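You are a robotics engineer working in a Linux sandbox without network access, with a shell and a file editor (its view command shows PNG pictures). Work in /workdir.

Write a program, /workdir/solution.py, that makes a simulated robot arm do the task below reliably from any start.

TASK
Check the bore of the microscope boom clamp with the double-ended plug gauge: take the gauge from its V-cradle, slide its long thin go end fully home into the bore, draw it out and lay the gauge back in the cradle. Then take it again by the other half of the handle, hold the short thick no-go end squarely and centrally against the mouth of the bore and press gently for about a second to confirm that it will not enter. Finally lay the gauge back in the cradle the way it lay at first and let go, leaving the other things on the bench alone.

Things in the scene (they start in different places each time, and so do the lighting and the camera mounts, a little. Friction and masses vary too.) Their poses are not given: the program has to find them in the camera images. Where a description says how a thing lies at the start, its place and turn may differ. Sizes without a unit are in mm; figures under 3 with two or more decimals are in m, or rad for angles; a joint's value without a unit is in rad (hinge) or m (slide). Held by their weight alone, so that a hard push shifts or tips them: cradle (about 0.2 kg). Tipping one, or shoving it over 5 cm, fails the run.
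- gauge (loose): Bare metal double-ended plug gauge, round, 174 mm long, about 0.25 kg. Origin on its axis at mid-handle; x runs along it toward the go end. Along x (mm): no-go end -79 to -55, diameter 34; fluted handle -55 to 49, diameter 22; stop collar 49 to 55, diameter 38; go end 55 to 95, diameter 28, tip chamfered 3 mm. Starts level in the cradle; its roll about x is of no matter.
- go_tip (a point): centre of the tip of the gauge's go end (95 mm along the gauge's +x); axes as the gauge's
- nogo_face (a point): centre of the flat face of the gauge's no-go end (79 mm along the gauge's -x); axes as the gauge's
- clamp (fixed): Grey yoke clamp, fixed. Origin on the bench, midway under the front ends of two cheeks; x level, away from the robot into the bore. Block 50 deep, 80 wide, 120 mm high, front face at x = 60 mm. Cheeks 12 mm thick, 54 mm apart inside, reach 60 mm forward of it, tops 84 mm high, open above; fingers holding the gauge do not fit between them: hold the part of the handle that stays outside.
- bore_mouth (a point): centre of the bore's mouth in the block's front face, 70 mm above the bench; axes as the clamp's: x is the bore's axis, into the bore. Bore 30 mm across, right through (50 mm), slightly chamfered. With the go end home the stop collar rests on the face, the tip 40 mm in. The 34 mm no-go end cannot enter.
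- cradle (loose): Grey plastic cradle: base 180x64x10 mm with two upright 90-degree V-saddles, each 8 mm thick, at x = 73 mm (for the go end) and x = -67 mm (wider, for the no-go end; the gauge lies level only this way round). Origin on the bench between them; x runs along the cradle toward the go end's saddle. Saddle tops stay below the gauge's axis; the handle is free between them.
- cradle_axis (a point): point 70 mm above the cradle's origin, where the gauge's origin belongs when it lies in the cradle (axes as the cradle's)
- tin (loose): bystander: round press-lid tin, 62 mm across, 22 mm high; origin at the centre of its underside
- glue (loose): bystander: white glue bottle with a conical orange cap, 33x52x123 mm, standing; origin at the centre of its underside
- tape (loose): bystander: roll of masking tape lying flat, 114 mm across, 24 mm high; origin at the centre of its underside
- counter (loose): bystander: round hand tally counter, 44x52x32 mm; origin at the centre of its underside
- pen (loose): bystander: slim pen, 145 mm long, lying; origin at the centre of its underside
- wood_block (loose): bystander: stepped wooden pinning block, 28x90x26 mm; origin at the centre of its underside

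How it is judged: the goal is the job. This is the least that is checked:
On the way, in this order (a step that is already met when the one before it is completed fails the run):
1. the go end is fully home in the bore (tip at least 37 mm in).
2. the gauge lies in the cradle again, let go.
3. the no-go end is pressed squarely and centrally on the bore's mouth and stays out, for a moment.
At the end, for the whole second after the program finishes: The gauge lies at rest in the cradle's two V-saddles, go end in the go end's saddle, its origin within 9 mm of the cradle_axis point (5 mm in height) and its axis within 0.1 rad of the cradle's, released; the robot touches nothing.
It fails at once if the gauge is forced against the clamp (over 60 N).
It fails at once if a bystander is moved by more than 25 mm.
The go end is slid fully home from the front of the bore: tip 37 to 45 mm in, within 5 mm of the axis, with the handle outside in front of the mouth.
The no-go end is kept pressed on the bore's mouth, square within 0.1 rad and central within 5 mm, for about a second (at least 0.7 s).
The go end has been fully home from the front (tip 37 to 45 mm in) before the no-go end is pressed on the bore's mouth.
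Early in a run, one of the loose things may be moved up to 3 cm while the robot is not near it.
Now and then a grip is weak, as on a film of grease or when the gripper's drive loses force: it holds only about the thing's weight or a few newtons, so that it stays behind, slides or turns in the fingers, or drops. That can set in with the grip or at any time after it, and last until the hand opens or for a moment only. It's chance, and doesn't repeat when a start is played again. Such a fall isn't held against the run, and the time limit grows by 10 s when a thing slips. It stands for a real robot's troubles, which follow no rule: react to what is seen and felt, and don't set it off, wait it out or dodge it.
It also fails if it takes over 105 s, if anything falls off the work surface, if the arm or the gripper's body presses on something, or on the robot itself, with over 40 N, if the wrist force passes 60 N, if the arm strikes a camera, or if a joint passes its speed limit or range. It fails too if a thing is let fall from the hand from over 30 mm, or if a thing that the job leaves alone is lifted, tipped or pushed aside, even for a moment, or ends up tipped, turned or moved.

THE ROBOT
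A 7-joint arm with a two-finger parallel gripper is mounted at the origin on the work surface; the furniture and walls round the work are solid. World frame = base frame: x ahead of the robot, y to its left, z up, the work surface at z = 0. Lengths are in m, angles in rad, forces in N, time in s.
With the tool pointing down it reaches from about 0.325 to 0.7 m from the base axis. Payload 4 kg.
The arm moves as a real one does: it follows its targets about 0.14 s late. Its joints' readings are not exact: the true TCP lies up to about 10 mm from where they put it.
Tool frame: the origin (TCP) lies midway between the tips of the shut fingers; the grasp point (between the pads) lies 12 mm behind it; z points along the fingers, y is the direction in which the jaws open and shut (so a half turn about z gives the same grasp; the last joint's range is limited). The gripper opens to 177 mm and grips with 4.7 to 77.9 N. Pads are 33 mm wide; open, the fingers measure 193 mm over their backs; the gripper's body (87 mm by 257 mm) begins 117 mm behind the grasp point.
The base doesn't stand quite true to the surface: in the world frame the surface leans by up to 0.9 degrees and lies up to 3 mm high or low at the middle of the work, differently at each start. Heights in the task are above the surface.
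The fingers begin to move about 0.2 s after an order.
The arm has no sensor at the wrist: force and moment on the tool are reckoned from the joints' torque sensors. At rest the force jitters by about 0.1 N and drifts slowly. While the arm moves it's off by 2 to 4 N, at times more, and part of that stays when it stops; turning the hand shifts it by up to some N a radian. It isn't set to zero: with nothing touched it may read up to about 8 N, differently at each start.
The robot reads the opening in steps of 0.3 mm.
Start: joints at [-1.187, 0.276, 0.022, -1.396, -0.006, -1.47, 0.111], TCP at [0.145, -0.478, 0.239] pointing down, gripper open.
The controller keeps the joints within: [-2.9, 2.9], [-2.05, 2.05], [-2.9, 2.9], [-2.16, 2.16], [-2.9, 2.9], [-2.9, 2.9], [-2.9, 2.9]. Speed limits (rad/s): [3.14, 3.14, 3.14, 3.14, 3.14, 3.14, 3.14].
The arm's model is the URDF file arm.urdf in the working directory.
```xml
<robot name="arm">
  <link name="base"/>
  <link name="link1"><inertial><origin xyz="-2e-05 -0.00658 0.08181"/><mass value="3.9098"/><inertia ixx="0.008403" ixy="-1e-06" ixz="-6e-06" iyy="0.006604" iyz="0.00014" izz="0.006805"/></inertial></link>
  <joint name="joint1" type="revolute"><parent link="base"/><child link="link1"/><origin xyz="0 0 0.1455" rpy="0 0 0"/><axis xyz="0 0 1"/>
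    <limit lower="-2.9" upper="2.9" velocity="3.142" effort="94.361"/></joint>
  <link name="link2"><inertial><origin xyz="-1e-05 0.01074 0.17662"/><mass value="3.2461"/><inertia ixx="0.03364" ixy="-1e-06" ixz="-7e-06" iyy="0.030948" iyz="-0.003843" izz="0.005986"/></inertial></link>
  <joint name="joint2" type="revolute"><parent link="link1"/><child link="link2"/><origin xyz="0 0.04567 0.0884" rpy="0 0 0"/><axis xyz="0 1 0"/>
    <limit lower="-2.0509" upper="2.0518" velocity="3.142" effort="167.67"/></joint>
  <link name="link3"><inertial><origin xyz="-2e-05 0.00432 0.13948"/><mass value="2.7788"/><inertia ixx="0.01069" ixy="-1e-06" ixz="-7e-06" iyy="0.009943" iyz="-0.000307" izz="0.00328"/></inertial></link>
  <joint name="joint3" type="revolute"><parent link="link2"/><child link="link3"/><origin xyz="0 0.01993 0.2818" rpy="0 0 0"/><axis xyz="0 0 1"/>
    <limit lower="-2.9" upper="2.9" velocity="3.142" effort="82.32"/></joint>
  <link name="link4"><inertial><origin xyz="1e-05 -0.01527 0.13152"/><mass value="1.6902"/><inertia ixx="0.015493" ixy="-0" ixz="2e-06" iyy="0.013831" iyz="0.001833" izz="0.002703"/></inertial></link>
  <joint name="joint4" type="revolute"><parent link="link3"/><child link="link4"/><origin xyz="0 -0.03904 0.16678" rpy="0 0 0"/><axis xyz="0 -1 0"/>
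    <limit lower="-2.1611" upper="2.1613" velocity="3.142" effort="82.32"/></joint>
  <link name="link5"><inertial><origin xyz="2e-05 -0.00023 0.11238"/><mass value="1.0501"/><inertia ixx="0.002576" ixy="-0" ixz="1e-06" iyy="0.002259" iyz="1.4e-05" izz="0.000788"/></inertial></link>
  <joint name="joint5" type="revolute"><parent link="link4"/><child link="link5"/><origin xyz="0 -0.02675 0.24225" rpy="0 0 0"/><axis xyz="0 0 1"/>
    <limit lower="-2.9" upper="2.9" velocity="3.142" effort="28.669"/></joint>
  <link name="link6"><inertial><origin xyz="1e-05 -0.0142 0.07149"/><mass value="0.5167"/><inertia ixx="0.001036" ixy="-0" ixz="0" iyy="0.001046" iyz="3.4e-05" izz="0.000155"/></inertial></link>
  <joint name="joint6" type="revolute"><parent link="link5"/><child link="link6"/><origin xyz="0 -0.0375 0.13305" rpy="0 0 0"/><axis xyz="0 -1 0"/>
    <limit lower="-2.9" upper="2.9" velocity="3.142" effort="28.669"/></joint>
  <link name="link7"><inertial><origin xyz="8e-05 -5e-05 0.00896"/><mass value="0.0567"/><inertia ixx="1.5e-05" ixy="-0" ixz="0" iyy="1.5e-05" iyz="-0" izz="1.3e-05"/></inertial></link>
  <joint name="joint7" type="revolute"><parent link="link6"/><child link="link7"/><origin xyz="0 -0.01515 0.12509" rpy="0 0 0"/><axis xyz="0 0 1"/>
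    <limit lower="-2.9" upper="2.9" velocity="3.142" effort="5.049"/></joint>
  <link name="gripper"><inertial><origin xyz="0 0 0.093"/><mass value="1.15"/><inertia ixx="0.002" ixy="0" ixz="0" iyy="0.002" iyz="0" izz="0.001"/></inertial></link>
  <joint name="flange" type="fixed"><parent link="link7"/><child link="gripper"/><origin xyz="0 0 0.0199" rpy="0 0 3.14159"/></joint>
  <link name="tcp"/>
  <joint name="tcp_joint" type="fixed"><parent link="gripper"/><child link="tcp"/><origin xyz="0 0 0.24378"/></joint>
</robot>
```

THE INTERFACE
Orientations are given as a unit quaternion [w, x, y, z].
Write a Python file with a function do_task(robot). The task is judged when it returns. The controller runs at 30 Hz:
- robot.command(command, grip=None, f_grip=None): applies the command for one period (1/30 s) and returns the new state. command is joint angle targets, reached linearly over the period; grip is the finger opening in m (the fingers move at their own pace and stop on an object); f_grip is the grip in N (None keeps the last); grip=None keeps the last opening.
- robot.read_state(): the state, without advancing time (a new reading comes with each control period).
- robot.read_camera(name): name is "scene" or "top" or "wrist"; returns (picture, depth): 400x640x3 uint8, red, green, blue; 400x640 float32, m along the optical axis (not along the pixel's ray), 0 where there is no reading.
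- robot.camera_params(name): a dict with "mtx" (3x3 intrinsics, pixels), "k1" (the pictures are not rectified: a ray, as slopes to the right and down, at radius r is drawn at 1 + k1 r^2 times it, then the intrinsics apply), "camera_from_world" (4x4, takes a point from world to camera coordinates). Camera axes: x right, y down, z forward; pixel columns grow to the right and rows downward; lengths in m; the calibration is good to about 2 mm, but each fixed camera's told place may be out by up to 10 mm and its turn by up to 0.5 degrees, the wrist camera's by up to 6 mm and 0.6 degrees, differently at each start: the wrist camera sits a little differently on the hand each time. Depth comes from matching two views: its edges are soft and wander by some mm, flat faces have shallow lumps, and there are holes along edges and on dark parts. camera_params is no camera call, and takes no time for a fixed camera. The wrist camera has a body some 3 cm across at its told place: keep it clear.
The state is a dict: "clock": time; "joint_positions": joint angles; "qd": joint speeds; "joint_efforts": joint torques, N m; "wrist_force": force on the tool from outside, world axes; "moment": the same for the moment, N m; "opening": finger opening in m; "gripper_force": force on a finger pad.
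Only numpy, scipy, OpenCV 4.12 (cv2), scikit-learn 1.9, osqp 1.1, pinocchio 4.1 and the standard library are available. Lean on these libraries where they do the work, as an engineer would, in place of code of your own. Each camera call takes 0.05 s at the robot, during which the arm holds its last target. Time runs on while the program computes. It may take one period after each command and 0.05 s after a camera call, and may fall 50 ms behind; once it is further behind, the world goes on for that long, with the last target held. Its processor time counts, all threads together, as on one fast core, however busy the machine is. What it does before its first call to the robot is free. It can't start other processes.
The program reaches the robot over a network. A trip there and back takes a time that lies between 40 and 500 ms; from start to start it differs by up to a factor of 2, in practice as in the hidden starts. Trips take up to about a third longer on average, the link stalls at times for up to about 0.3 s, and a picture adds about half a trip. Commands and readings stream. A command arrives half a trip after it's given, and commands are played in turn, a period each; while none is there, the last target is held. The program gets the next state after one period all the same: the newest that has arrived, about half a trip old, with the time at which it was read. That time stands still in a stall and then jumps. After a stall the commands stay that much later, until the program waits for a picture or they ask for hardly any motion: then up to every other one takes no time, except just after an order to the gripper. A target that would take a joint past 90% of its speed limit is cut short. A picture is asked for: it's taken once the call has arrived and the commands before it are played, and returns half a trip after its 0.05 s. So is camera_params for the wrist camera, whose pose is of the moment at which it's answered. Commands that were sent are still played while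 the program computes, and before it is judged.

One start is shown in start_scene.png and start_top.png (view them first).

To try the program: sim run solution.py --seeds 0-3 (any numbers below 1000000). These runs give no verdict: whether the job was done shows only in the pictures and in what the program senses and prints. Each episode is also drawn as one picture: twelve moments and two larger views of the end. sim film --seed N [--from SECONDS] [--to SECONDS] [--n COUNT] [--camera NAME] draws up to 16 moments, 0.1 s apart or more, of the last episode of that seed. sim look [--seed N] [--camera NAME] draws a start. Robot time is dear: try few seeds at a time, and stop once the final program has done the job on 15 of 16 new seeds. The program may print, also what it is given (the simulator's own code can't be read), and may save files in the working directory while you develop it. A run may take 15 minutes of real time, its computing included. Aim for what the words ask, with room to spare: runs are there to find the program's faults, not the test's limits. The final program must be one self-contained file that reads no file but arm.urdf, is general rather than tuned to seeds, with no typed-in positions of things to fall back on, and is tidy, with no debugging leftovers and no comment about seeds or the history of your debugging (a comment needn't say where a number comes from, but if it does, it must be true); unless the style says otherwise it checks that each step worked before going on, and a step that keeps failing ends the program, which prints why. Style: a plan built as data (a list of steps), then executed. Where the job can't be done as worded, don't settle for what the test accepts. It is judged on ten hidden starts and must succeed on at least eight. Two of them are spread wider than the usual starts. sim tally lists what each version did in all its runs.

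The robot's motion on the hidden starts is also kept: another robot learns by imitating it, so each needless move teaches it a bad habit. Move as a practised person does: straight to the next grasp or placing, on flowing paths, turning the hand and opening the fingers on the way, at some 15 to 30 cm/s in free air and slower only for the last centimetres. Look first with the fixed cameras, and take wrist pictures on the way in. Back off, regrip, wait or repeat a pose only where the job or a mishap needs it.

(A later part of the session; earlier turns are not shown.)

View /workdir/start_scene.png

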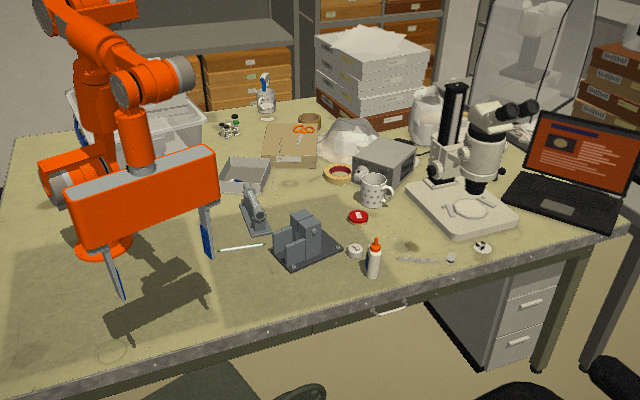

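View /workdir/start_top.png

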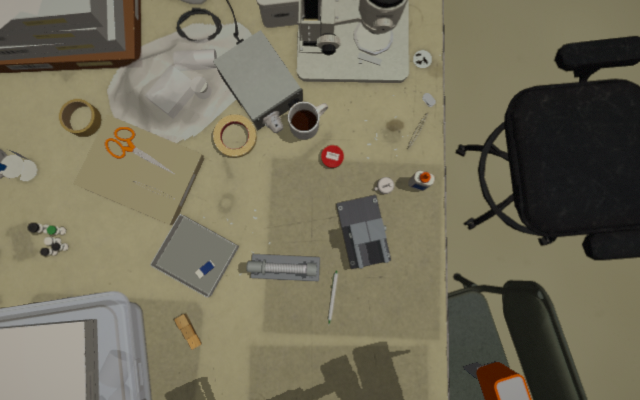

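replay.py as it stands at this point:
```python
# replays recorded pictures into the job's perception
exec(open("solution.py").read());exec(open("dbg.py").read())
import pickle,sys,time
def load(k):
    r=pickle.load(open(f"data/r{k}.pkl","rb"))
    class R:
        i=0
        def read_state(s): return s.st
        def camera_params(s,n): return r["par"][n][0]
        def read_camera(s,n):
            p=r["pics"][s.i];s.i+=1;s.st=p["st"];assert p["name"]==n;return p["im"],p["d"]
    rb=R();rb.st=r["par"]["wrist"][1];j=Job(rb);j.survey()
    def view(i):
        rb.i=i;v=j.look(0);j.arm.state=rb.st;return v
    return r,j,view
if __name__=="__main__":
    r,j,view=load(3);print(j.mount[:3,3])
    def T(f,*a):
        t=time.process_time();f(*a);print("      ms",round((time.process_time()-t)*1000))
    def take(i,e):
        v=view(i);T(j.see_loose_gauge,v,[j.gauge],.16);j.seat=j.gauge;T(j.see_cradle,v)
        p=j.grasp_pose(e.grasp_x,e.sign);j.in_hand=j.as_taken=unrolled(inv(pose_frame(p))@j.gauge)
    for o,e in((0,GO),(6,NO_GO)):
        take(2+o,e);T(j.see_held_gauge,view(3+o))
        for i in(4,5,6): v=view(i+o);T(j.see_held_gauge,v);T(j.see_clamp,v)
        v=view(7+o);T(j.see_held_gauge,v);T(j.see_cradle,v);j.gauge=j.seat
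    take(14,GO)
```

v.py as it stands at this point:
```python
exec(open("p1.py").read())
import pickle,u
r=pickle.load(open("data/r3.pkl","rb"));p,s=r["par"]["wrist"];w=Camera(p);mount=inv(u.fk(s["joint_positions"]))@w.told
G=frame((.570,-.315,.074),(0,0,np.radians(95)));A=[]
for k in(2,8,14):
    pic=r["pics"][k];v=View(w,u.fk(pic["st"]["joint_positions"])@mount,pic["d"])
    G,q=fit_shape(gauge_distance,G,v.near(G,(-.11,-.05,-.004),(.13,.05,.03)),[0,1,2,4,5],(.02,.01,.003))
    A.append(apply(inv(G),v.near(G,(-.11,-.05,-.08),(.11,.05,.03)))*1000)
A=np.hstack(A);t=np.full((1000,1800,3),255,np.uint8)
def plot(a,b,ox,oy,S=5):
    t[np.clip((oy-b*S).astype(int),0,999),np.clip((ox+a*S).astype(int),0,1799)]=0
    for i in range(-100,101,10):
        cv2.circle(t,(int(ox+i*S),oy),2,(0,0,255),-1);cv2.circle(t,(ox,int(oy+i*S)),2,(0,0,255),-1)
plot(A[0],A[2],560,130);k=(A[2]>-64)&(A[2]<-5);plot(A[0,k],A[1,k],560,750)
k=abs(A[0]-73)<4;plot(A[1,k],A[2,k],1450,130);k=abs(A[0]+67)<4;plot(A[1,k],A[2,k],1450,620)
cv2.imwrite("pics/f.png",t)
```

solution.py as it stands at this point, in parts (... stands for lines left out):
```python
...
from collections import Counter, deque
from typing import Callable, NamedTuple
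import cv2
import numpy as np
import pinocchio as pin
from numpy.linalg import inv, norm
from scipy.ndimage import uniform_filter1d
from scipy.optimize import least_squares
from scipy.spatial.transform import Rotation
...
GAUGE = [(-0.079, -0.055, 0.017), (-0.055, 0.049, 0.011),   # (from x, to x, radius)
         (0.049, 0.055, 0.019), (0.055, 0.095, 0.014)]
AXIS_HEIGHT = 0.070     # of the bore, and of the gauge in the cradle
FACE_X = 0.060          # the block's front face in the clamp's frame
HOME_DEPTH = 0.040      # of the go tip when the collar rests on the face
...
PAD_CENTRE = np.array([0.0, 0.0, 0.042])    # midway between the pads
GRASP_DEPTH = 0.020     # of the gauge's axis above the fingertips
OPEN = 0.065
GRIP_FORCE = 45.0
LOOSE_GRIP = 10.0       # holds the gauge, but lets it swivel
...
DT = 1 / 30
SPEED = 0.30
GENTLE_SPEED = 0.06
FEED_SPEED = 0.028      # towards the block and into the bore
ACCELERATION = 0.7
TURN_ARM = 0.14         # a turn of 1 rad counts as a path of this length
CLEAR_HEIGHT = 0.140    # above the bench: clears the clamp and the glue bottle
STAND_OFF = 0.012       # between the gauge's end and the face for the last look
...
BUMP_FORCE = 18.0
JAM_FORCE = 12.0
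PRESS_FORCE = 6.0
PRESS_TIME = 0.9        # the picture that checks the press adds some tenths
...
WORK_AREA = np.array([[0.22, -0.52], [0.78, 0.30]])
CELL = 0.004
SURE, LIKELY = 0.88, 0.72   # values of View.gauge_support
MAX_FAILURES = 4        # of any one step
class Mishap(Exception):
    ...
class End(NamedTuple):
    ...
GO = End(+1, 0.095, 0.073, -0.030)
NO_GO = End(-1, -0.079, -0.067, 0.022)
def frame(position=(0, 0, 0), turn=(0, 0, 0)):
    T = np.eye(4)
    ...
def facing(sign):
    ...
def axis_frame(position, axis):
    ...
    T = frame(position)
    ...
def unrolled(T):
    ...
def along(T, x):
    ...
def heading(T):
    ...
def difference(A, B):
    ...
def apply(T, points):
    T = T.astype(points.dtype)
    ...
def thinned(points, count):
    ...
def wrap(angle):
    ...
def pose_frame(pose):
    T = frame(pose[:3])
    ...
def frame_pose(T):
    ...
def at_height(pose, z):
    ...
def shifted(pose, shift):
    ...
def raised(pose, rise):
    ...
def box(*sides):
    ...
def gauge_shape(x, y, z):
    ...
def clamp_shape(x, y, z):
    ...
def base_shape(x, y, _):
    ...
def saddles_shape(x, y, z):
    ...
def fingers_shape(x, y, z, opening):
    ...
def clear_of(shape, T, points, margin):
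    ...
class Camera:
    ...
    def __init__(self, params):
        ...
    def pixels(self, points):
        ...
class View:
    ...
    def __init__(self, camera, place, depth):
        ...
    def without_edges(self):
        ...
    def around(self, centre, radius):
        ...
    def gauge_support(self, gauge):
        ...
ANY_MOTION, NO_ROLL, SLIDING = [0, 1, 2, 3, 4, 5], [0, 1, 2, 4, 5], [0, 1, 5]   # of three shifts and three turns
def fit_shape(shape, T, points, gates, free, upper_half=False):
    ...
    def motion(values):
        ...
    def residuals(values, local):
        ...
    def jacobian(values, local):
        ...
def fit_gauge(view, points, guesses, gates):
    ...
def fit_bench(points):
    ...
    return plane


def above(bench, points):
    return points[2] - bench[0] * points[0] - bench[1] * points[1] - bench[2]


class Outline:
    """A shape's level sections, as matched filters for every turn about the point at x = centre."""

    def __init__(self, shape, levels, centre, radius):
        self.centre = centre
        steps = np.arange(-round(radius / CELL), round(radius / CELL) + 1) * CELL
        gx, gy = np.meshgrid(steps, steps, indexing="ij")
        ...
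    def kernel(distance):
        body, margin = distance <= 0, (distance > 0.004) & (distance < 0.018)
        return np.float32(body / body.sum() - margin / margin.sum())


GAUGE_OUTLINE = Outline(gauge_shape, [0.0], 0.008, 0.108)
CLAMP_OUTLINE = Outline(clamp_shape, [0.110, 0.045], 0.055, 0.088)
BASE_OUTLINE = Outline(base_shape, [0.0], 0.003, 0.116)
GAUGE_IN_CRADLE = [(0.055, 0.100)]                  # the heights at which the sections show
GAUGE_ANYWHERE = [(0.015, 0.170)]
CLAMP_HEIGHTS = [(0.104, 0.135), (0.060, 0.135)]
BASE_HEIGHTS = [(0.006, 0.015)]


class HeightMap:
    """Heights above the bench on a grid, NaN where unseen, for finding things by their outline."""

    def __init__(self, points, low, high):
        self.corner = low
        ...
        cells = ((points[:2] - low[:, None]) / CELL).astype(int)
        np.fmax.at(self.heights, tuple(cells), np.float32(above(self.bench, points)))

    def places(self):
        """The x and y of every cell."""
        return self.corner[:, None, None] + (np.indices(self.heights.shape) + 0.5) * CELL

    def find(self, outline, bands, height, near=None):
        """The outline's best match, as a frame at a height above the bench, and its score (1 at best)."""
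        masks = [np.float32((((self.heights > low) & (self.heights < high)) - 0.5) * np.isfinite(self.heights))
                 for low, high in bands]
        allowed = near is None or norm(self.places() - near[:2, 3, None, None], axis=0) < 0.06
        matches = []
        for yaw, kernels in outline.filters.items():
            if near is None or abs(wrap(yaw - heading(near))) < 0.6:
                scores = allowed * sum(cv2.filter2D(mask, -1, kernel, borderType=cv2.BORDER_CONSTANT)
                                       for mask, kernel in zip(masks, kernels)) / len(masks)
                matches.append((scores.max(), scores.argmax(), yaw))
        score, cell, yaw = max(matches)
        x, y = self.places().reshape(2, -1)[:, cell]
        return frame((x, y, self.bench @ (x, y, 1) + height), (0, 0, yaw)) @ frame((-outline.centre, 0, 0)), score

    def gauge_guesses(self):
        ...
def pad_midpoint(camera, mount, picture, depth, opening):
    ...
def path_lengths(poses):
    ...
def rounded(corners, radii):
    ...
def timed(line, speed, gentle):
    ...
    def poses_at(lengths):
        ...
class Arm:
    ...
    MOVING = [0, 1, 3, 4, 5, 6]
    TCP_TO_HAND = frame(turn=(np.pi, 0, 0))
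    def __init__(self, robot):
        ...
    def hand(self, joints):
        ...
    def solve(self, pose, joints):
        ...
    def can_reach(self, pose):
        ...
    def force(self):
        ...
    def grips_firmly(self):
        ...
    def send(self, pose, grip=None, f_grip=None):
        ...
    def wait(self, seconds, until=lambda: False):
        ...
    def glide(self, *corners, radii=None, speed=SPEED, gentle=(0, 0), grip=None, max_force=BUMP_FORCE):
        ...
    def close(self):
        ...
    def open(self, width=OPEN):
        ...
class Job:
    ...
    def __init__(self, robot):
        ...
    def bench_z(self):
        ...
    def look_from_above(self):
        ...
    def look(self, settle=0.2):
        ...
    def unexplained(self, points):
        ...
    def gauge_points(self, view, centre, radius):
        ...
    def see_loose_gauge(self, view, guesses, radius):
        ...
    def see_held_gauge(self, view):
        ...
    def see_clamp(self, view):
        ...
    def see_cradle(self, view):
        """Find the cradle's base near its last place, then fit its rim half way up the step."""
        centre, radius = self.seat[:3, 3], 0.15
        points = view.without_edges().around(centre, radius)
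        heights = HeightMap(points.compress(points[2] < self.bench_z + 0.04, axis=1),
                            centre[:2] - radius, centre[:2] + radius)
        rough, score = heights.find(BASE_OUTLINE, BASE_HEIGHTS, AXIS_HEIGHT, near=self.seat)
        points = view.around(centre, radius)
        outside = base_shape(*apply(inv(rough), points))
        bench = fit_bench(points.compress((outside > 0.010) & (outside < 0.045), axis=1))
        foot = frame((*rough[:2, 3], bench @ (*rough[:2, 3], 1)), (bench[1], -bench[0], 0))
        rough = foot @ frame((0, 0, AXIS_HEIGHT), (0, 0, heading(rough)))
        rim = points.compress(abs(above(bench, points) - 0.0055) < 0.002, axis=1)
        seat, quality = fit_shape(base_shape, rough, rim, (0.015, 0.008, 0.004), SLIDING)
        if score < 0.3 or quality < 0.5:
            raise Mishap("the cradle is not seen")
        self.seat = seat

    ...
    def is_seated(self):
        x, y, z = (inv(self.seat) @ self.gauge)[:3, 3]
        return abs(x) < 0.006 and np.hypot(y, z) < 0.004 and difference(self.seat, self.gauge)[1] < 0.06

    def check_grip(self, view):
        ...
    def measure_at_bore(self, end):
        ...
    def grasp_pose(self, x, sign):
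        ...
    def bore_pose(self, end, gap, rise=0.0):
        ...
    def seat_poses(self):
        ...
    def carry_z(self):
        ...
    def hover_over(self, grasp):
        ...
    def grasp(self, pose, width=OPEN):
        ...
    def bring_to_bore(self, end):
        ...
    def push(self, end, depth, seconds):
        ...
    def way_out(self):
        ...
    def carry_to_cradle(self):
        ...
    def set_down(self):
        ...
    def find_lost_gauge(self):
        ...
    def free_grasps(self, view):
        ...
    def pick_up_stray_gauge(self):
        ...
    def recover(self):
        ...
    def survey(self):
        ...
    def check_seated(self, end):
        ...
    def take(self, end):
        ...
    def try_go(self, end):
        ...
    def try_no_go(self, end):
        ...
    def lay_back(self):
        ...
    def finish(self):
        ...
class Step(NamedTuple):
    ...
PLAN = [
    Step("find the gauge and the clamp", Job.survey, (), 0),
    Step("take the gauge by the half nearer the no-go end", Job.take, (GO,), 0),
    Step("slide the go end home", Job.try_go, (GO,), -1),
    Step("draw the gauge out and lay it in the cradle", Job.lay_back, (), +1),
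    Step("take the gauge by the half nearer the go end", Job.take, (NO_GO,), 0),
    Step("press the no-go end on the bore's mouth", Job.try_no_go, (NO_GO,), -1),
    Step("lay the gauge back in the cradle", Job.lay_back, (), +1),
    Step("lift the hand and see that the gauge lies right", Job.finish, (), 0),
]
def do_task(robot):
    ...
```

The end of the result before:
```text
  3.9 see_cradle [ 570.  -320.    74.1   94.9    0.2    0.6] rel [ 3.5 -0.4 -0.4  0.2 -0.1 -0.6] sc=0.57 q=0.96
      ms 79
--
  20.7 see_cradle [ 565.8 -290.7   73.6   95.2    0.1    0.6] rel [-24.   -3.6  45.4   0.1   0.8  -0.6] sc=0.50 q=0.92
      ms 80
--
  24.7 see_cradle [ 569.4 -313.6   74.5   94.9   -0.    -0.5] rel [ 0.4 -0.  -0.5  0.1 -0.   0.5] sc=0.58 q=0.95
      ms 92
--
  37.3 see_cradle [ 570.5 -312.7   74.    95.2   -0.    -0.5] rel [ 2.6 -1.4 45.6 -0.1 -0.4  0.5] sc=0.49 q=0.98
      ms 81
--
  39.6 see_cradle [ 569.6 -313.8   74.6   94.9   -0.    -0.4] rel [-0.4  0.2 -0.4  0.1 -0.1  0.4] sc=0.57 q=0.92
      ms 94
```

```bash
cd /workdir; cat > v.py <<'E'
exec(open("replay.py").read().split('if __name__')[0])
_VERB=False
t=np.full((1300,1900,3),255,np.uint8)
for n,(k,i) in enumerate([(0,2),(0,4),(1,2),(1,4),(3,2),(3,8),(3,7),(3,13)]):
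    r,j,view=load(k)
    if i in(7,13):
        j.see_loose_gauge(view(i+1),[j.gauge],.16);v=view(i)
    else: v=view(i);j.see_loose_gauge(v,[j.gauge],.16)
    P=v.around(j.gauge[:3,3],.13);b=fit_bench(P);h=above(b,P);L=apply(inv(j.gauge),P)*1000
    ox,oy=480+950*(n%2),160+325*(n//2)
    for m,c in[(abs(h-.01)<.002,(200,200,200)),(abs(h)<.002,(200,255,200)),(abs(h-.0055)<.002,(0,0,0)),(abs(h-.06)<.007,(255,0,0))]:
        m=m&(abs(L[1])<40)&(abs(L[0])<112)
        for x,y in L[:2,m].T: cv2.circle(t,(int(ox+x*4),int(oy-y*4)),1,c,-1)
    cv2.rectangle(t,(ox-360,oy-128),(ox+360,oy+128),(0,0,255))
    for x in(-71,-63,69,77): cv2.line(t,(ox+x*4,oy-100),(ox+x*4,oy+100),(0,0,255))
cv2.imwrite("pics/f.png",t)
E
python v.py
```

View /workdir/pics/f.png

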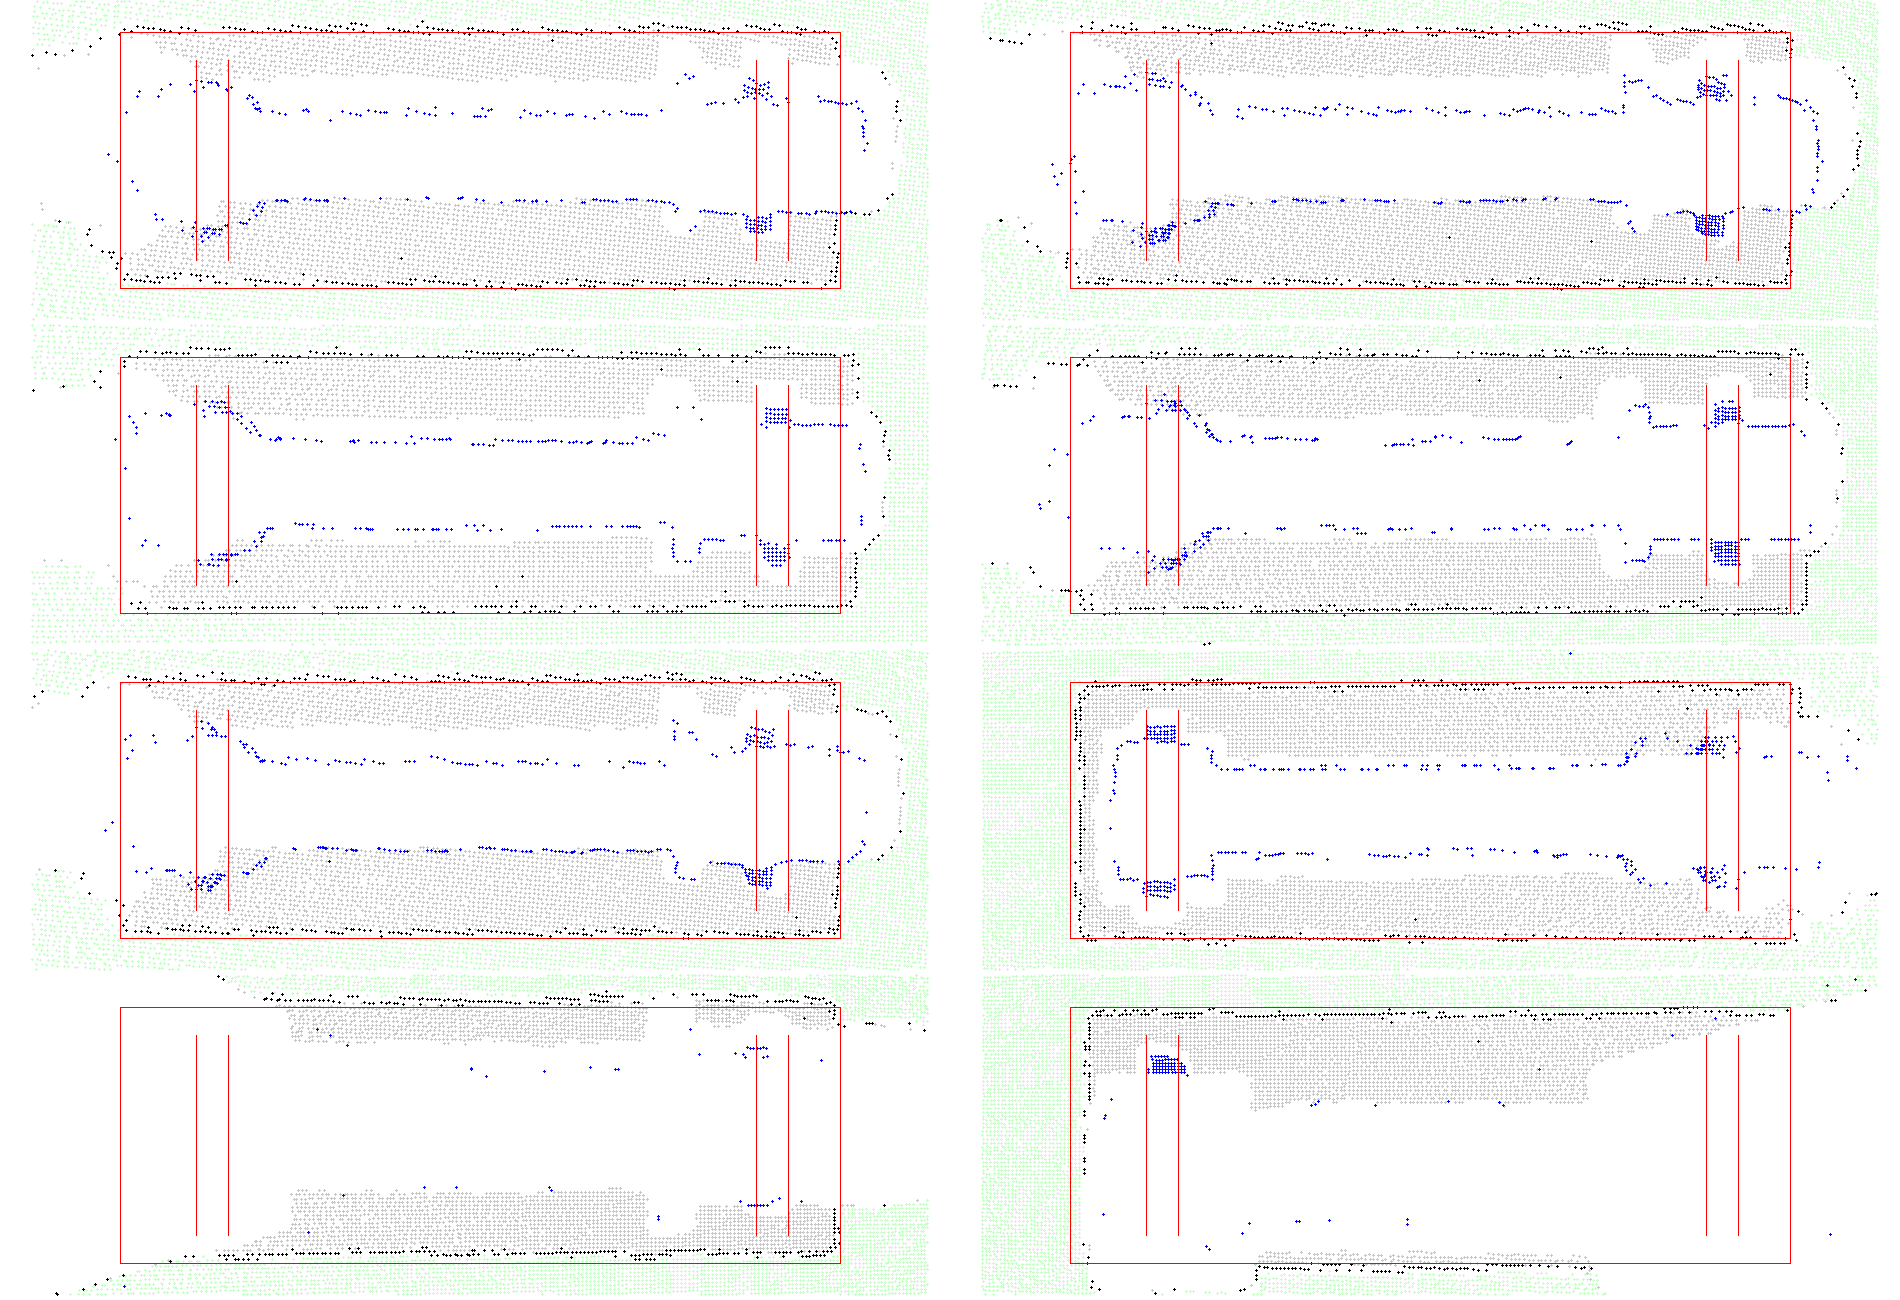

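```bash
cd /workdir; python - <<'E'
s=open("solution.py").read()
def rep(a,b):
    global s
    assert s.count(a)==1,a
    s=s.replace(a,b)
rep("BASE_OUTLINE = Outline(base_shape, [0.0], 0.003, 0.116)\n","")
rep("BASE_HEIGHTS = [(0.006, 0.015)]\n","")
rep("bands, height, near=None)","bands, height)")
a=s.index("        allowed = near is None");b=s.index("        score, cell, yaw = max")
s=s[:a]+'''        matches = []
        for yaw, kernels in outline.filters.items():
            scores = sum(cv2.filter2D(mask, -1, kernel, borderType=cv2.BORDER_CONSTANT)
                         for mask, kernel in zip(masks, kernels)) / len(masks)
            matches.append((scores.max(), scores.argmax(), yaw))
'''+s[b:]
rep("class Outline:",'''def find_base(points, bench, seat):
    """The frame near the seat's last one in which the base covers most of its own top and least bench."""
    points = thinned(points, 12000)
    heights = above(bench, points)
    votes = 1.0 * (abs(heights - 0.010) < 0.0025) - (abs(heights) < 0.0025)
    cell, half, play = 0.002, 80, 26
    shifts = np.arange(-play, play + 1) * cell
    matches = []
    for turn in np.linspace(-0.56, 0.56, 15):
        turned = seat @ frame(turn=(0, 0, turn))
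        i, j = np.clip(np.floor(apply(inv(turned), points)[:2] / cell).astype(int) + half, 0, 2 * half)
        grid = np.zeros((2 * half + 1, 2 * half + 1))
        np.add.at(grid, (i, j), votes)
        window = slice(half - play, half + play + 1)
        sums = cv2.boxFilter(grid, -1, (32, 90), anchor=(16, 44), normalize=False)[window, window]
        sums -= 200 * np.hypot(shifts[:, None], shifts)     # in doubt, it has not moved
        i, j = np.unravel_index(sums.argmax(), sums.shape)
        matches.append((sums[i, j], turned @ frame((shifts[i], shifts[j], 0))))
    return max(matches, key=lambda match: match[0])[1]


class Outline:''')
a=s.index('''        centre, radius = self.seat[:3, 3], 0.15''');b=s.index("        outside = base_shape(")
s=s[:a]+'''        points = view.around(self.seat[:3, 3], 0.15)
        rough = find_base(points, fit_bench(points), self.seat)
'''+s[b:]
rep("(0.015, 0.008, 0.004), SLIDING","(0.008, 0.004), SLIDING")
rep("if score < 0.3 or quality < 0.5:","if quality < 0.6:")
rep("abs(x) < 0.006 and","abs(x) < 0.007 and")
open("solution.py","w").write(s)
E
python replay.py | grep -A1 cradle
cat > v.py <<'E'
exec(open("replay.py").read().split('if __name__')[0])
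_VERB=False
rng=np.random.default_rng(0)
for k,i in [(0,2),(1,4),(3,2),(3,8),(3,7),(3,13)]:
    r,j,view=load(k);v=view(i)
    held=i in(7,13)
    if not held: j.see_loose_gauge(v,[j.gauge],.16);j.seat=j.gauge
    else: j.seat=frame((.57,-.316,.074),(0,0,1.66))
    G=j.gauge;j.see_cradle(v);S=j.seat;e=[];g=[]
    for n in range(25):
        D=frame(rng.uniform(-1,1,3)*[.035,.035,.012],(0,0,rng.uniform(-.25,.25)))
        j.seat=S@D
        if not held:
            ok=j.see_loose_gauge(v,[G@D@facing(1 if n%4 else -1)],.16);g.append(difference(G,j.gauge)+(ok,))
        try: j.see_cradle(v);e.append(difference(S,j.seat))
        except Mishap: e.append((9,9))
    print(k,i,np.sort(np.array(e)*1000,0)[-3:].T.ravel(),np.sort(np.array(g)*1000,0)[-3:].T.ravel() if g else "", all(x[2] for x in g))
for k,i in [(0,5),(1,5),(3,4)]:
    r,j,view=load(k);v=view(i);j.see_clamp(v);S=j.clamp;e=[]
    if k==3: j.in_hand=j.as_taken=frame((.03,0,.012));j.see_held_gauge(v)
    for n in range(40):
        j.clamp=S@frame(rng.uniform(-1,1,3)*[.025,.025,.008],(0,0,rng.uniform(-.14,.14)));j.clamp_seen_closely=False
        try: j.see_clamp(v);e.append(difference(S,j.clamp))
        except Mishap: e.append((9,9))
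    print("clamp",k,i,np.sort(np.array(e)*1000,0)[-5:].T.ravel())
E
python v.py
```

```text
  3.9 see_cradle [ 570.  -320.    74.2   94.9    0.2    0.6] rel [ 3.4 -0.4 -0.4  0.2 -0.2 -0.6] q=0.96
      ms 46
--
  20.7 see_cradle [ 568.3 -317.4   73.7   95.2    0.1    0.6] rel [ 2.8 -3.6 45.4  0.1  0.8 -0.6] q=0.96
      ms 46
--
  24.7 see_cradle [ 569.4 -313.6   74.5   94.9    0.    -0.5] rel [ 0.5 -0.  -0.4  0.1 -0.1  0.5] q=0.95
      ms 46
--
  37.3 see_cradle [ 570.5 -312.7   74.    95.2   -0.    -0.5] rel [ 2.6 -1.4 45.5 -0.1 -0.4  0.5] q=0.98
      ms 47
--
  39.6 see_cradle [ 569.6 -313.8   74.6   94.9   -0.    -0.4] rel [-0.4  0.2 -0.4  0.2 -0.1  0.4] q=0.91
      ms 47
0 2 [0.04 0.05 0.05 0.47 0.47 0.49] [   0.08    0.09    0.17    1.72    1.76    2.82 1000.   1000.   1000.  ] True
1 4 [0.03 0.03 0.03 0.23 0.29 0.45] [   0.11    0.11    0.14    0.97    1.01    1.32 1000.   1000.   1000.  ] True
3 2 [0.05 0.05 0.07 0.38 0.39 0.58] [   0.21    0.28    0.29    1.75    1.87    3.04 1000.   1000.   1000.  ] True
3 8 [0.04 0.04 0.05 0.32 0.44 0.53] [   0.09    0.09    0.1     1.04    1.06    1.13 1000.   1000.   1000.  ] True
3 7 [0.05 0.05 0.05 0.42 0.44 0.47]  True
3 13 [0.08 0.09 0.15 0.45 0.46 0.56]  True
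clamp 0 5 [0.22 0.22 0.22 0.24 0.24 2.76 2.76 2.95 2.95 3.23]
clamp 1 5 [0.15 0.16 0.16 0.17 0.2  1.63 1.63 1.97 2.15 2.46]
clamp 3 4 [0.19 0.19 0.19 0.19 0.19 1.61 1.61 1.66 1.66 1.66]
```

```bash
cd /workdir; cat solution.py dbg.py rec.py > dev.py; sim run dev.py --seeds 1-3
```

```text
seed 1: ran (39.94 s, 0.44 s of it while the program computed)
  peaks (forces smoothed over 0.04 s; joint_speed as a share of its limit): {'wrist_N': 10.31, 'joint_speed': 0.71}
  printed:
      3.9 see_loose_gauge [ 593.4 -213.4   72.1   80.1    0.9   -0. ] sc=0.92 sc=0.81 sup=0.96
      3.9 see_cradle [ 593.4 -212.6   72.    80.3    0.8    0.7] rel [-0.8 -0.1  0.1 -0.1  0.  -0.7] q=0.96
      6.2 see_held_gauge [32.6  0.5 -6.5 -0.1  0.4  0. ] sup=0.00 sup=0.87
    6.2 s, take the gauge by the half nearer the no-go end: the gauge has slipped in the fingers (27 mm, 0.01 rad)
    6.6 s, recovering: the gauge has left the fingers
      8.2 see_loose_gauge [ 591.7 -213.3   72.2   79.8    0.8   -0. ] sup=0.98
      9.1 see_loose_gauge [ 591.7 -212.9   71.9   79.8    0.8   -0. ] sup=1.00
      9.1 see_cradle [ 591.8 -211.8   71.8   79.9    0.9    0.7] rel [-1.2 -0.1  0.  -0.1 -0.1 -0.7] q=0.96
      11.3 see_held_gauge [30.7  0.2 20.3  0.1  0.3  0. ] sup=1.00
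      14.0 see_held_gauge [30.5  0.2 20.4  0.   0.4  0. ] sup=0.98
      14.0 see_clamp [576.3  95.6   1.4  -1.6   0.7  -0.2] q=0.96
      15.3 see_held_gauge [30.6  0.  20.4  0.1  0.5  0. ] sup=1.00
      15.3 see_clamp [576.3  96.4   2.2  -1.8   0.5  -0.3] q=0.98
      18.0 see_held_gauge [30.7  0.  20.6  0.1 -0.1  0. ] sup=1.00
      18.0 see_clamp [576.6  96.4   2.6  -1.9   0.3  -0.3] q=0.97
    go end home: 39.6 mm in, 0.9 mm off the axis
      21.6 see_held_gauge [30.6  0.1 20.3  0.2  0.4  0. ] sup=1.00
      21.6 see_cradle [ 590.7 -211.4   71.8   79.6    0.8    0.7] rel [-0.4 -1.  45.7  0.3  0.4 -0.7] q=0.99
      25.6 see_loose_gauge [ 592.5 -208.3   72.3   79.4    0.5    0. ] sup=0.96
      25.6 see_cradle [ 592.9 -207.1   72.2   79.4    0.6    0.5] rel [-1.3  0.1  0.   0.  -0.1 -0.5] q=0.97
      27.9 see_held_gauge [  21.1    0.    20.4 -179.8   -0.2    0. ] sup=0.94
      30.8 see_held_gauge [  21.2    0.1   20.4 -179.8   -0.2    0. ] sup=0.98
      30.8 see_clamp [576.6  95.9   1.9  -1.7   0.4  -0.3] q=0.96
      32.9 see_held_gauge [  21.     0.2   20.5 -179.8   -0.1    0. ] sup=0.96
      32.9 see_clamp [576.6  96.4   2.5  -2.1   0.3  -0.2] q=0.97
    no-go end stays out: -0.4 mm in, 2.3 mm off centre, 0.009 rad out of square
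      35.8 see_held_gauge [  21.     0.    20.4 -179.7   -0.2    0. ] sup=0.96
      35.8 see_cradle [ 592.3 -206.5   72.2   79.9    0.6    0.4] rel [-0.2 -0.7 45.9 -0.5 -0.3 -0.4] q=0.96
      38.3 see_loose_gauge [ 592.  -207.4   73.1   79.7    0.4    0. ] sup=0.98
      38.3 see_cradle [ 592.1 -206.8   73.    79.8    0.6    0.4] rel [-0.7  0.1  0.1 -0.1 -0.1 -0.4] q=0.95
    done: the go end goes home, the no-go end stays out, and the gauge is back in its cradle
    saved 6
seed 2: ran (32.04 s, 0.29 s of it while the program computed)
  peaks (forces smoothed over 0.04 s; joint_speed as a share of its limit): {'wrist_N': 6.76, 'joint_speed': 0.71}
  printed:
      3.4 see_loose_gauge [ 521.8 -230.8   69.5   72.7   -0.2    0. ] sc=0.89 sc=0.85 sup=1.00
      3.4 see_cradle [ 521.3 -231.5   69.7   72.7   -0.1   -0.4] rel [ 0.8 -0.3 -0.1 -0.  -0.1  0.4] q=0.94
      5.7 see_held_gauge [31.1  0.  20.1  0.1  0.3  0. ] sup=0.98
      7.8 see_held_gauge [30.7  0.  20.2  0.1  0.4  0. ] sup=1.00
      7.8 see_clamp [490.2 -34.2   0.7   9.5  -0.6  -0.1] q=0.96
      8.9 see_held_gauge [30.6 -0.  20.1  0.2  0.3  0. ] sup=0.98
      8.9 see_clamp [490.  -33.3   1.4   9.4  -0.5  -0.1] q=0.97
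      11.5 see_held_gauge [30.9  0.  20.4 -0.1 -0.1  0. ] sup=0.98
      11.5 see_clamp [490.  -33.3   1.7   9.3  -0.5  -0.2] q=0.96
    go end home: 40.1 mm in, 0.9 mm off the axis
      14.7 see_held_gauge [30.8  0.  20.1  0.2  0.4  0. ] sup=1.00
      14.7 see_cradle [ 519.9 -230.8   69.7   72.4   -0.1   -0.4] rel [ 0.4 -2.3 45.7  0.6  0.4  0.4] q=0.96
      18.5 see_loose_gauge [ 520.7 -227.9   70.1   72.4   -0.2    0. ] sup=0.96
      18.5 see_cradle [ 521.2 -227.3   70.3   72.3   -0.1    0.1] rel [-0.7  0.2 -0.1  0.1 -0.1 -0.1] q=0.95
      20.7 see_held_gauge [ 21.7  -0.1  20.1 180.   -0.2   0. ] sup=0.94
      23.4 see_held_gauge [ 21.7   0.1  20.2 179.9  -0.2   0. ] sup=0.96
      23.4 see_clamp [490.2 -33.    1.2   9.5  -0.6  -0.1] q=0.97
      25.5 see_held_gauge [ 21.7   0.1  20.1 180.   -0.1   0. ] sup=0.96
      25.5 see_clamp [490.1 -33.1   1.6   9.6  -0.6  -0. ] q=0.97
    no-go end stays out: -0.3 mm in, 2.0 mm off centre, 0.006 rad out of square
      28.2 see_held_gauge [ 21.9  -0.1  20.  180.   -0.1   0. ] sup=0.96
      28.2 see_cradle [ 518.7 -226.7   70.1   72.9   -0.1    0.1] rel [ 1.8 -2.9 46.2 -0.6 -0.2 -0.1] q=0.94
      30.5 see_loose_gauge [ 518.4 -227.2   70.3   72.7   -0.2   -0. ] sup=1.00
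      30.5 see_cradle [ 518.8 -227.3   70.4   72.6   -0.1    0.1] rel [-0.1  0.3 -0.1  0.  -0.1 -0.1] q=0.93
    done: the go end goes home, the no-go end stays out, and the gauge is back in its cradle
    saved 5
seed 3: ran (31.67 s, 0.29 s of it while the program computed)
  peaks (forces smoothed over 0.04 s; joint_speed as a share of its limit): {'wrist_N': 6.05, 'joint_speed': 0.7}
  printed:
      3.4 see_loose_gauge [ 436.3 -201.4   66.3   93.9    0.4    0. ] sc=0.80 sc=0.83 sup=1.00
      3.4 see_cradle [ 436.4 -203.6   66.5   93.9    0.5   -0.5] rel [ 2.1 -0.1 -0.2  0.1 -0.   0.5] q=0.95
      5.6 see_held_gauge [31.1  0.1 20.3  0.   0.2 -0. ] sup=0.98
      7.8 see_held_gauge [31.3  0.1 20.3 -0.   0.2 -0. ] sup=0.98
      7.8 see_clamp [502.1 -10.1  -3.   11.6  -1.   -0.2] q=0.97
      8.9 see_held_gauge [31.1  0.1 20.3  0.   0.2  0. ] sup=1.00
      8.9 see_clamp [502.2  -9.7  -1.8  11.8  -0.9  -0.1] q=0.98
      11.6 see_held_gauge [31.3  0.1 20.5 -0.1 -0.3  0. ] sup=0.98
      11.6 see_clamp [502.1 -10.1  -1.3  12.2  -1.   -0.1] q=0.97
    go end home: 40.2 mm in, 1.0 mm off the axis
      14.8 see_held_gauge [31.2  0.2 20.3 -0.   0.2  0. ] sup=1.00
      14.8 see_cradle [ 434.2 -203.5   66.3   93.4    0.4   -0.6] rel [ 0.  -3.3 46.   0.7  0.3  0.6] q=0.97
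      18.6 see_loose_gauge [ 435.5 -200.8   66.8   93.3    0.1    0. ] sup=0.98
      18.6 see_cradle [ 435.5 -199.3   67.    93.1    0.1   -1.1] rel [-1.5  0.1 -0.2  0.2 -0.   1.1] q=0.93
      20.8 see_held_gauge [  21.3    0.2   20.1 -179.8   -0.2    0. ] sup=0.96
      23.3 see_held_gauge [  21.2    0.2   20.1 -179.8   -0.2    0. ] sup=0.96
      23.3 see_clamp [502.4  -9.7  -2.   11.9  -1.1  -0.1] q=0.96
      25.3 see_held_gauge [  21.1    0.3   20.  -179.9   -0.3    0. ] sup=0.98
      25.3 see_clamp [502.3  -9.8  -1.4  11.9  -1.   -0.1] q=0.97
    no-go end stays out: -0.2 mm in, 2.1 mm off centre, 0.004 rad out of square
      27.8 see_held_gauge [  21.2    0.1   20.1 -179.8   -0.3    0. ] sup=0.94
      27.8 see_cradle [ 434.9 -199.    66.7   93.5    0.2   -1.2] rel [-0.5 -1.1 46.6 -0.4 -0.2  1.2] q=0.96
      30.1 see_loose_gauge [ 434.9 -199.2   67.1   93.4    0.1    0. ] sup=0.96
      30.1 see_cradle [ 435.1 -198.7   67.2   93.4    0.1   -1.2] rel [-0.5  0.2 -0.1 -0.1 -0.   1.2] q=0.92
    done: the go end goes home, the no-go end stays out, and the gauge is back in its cradle
    saved 4
seed 1 drawn, picture: /workdir/pics/film_19_1.png
seed 2 drawn, picture: /workdir/pics/film_19_2.png
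seed 3 drawn, picture: /workdir/pics/film_19_3.png
3 run
```

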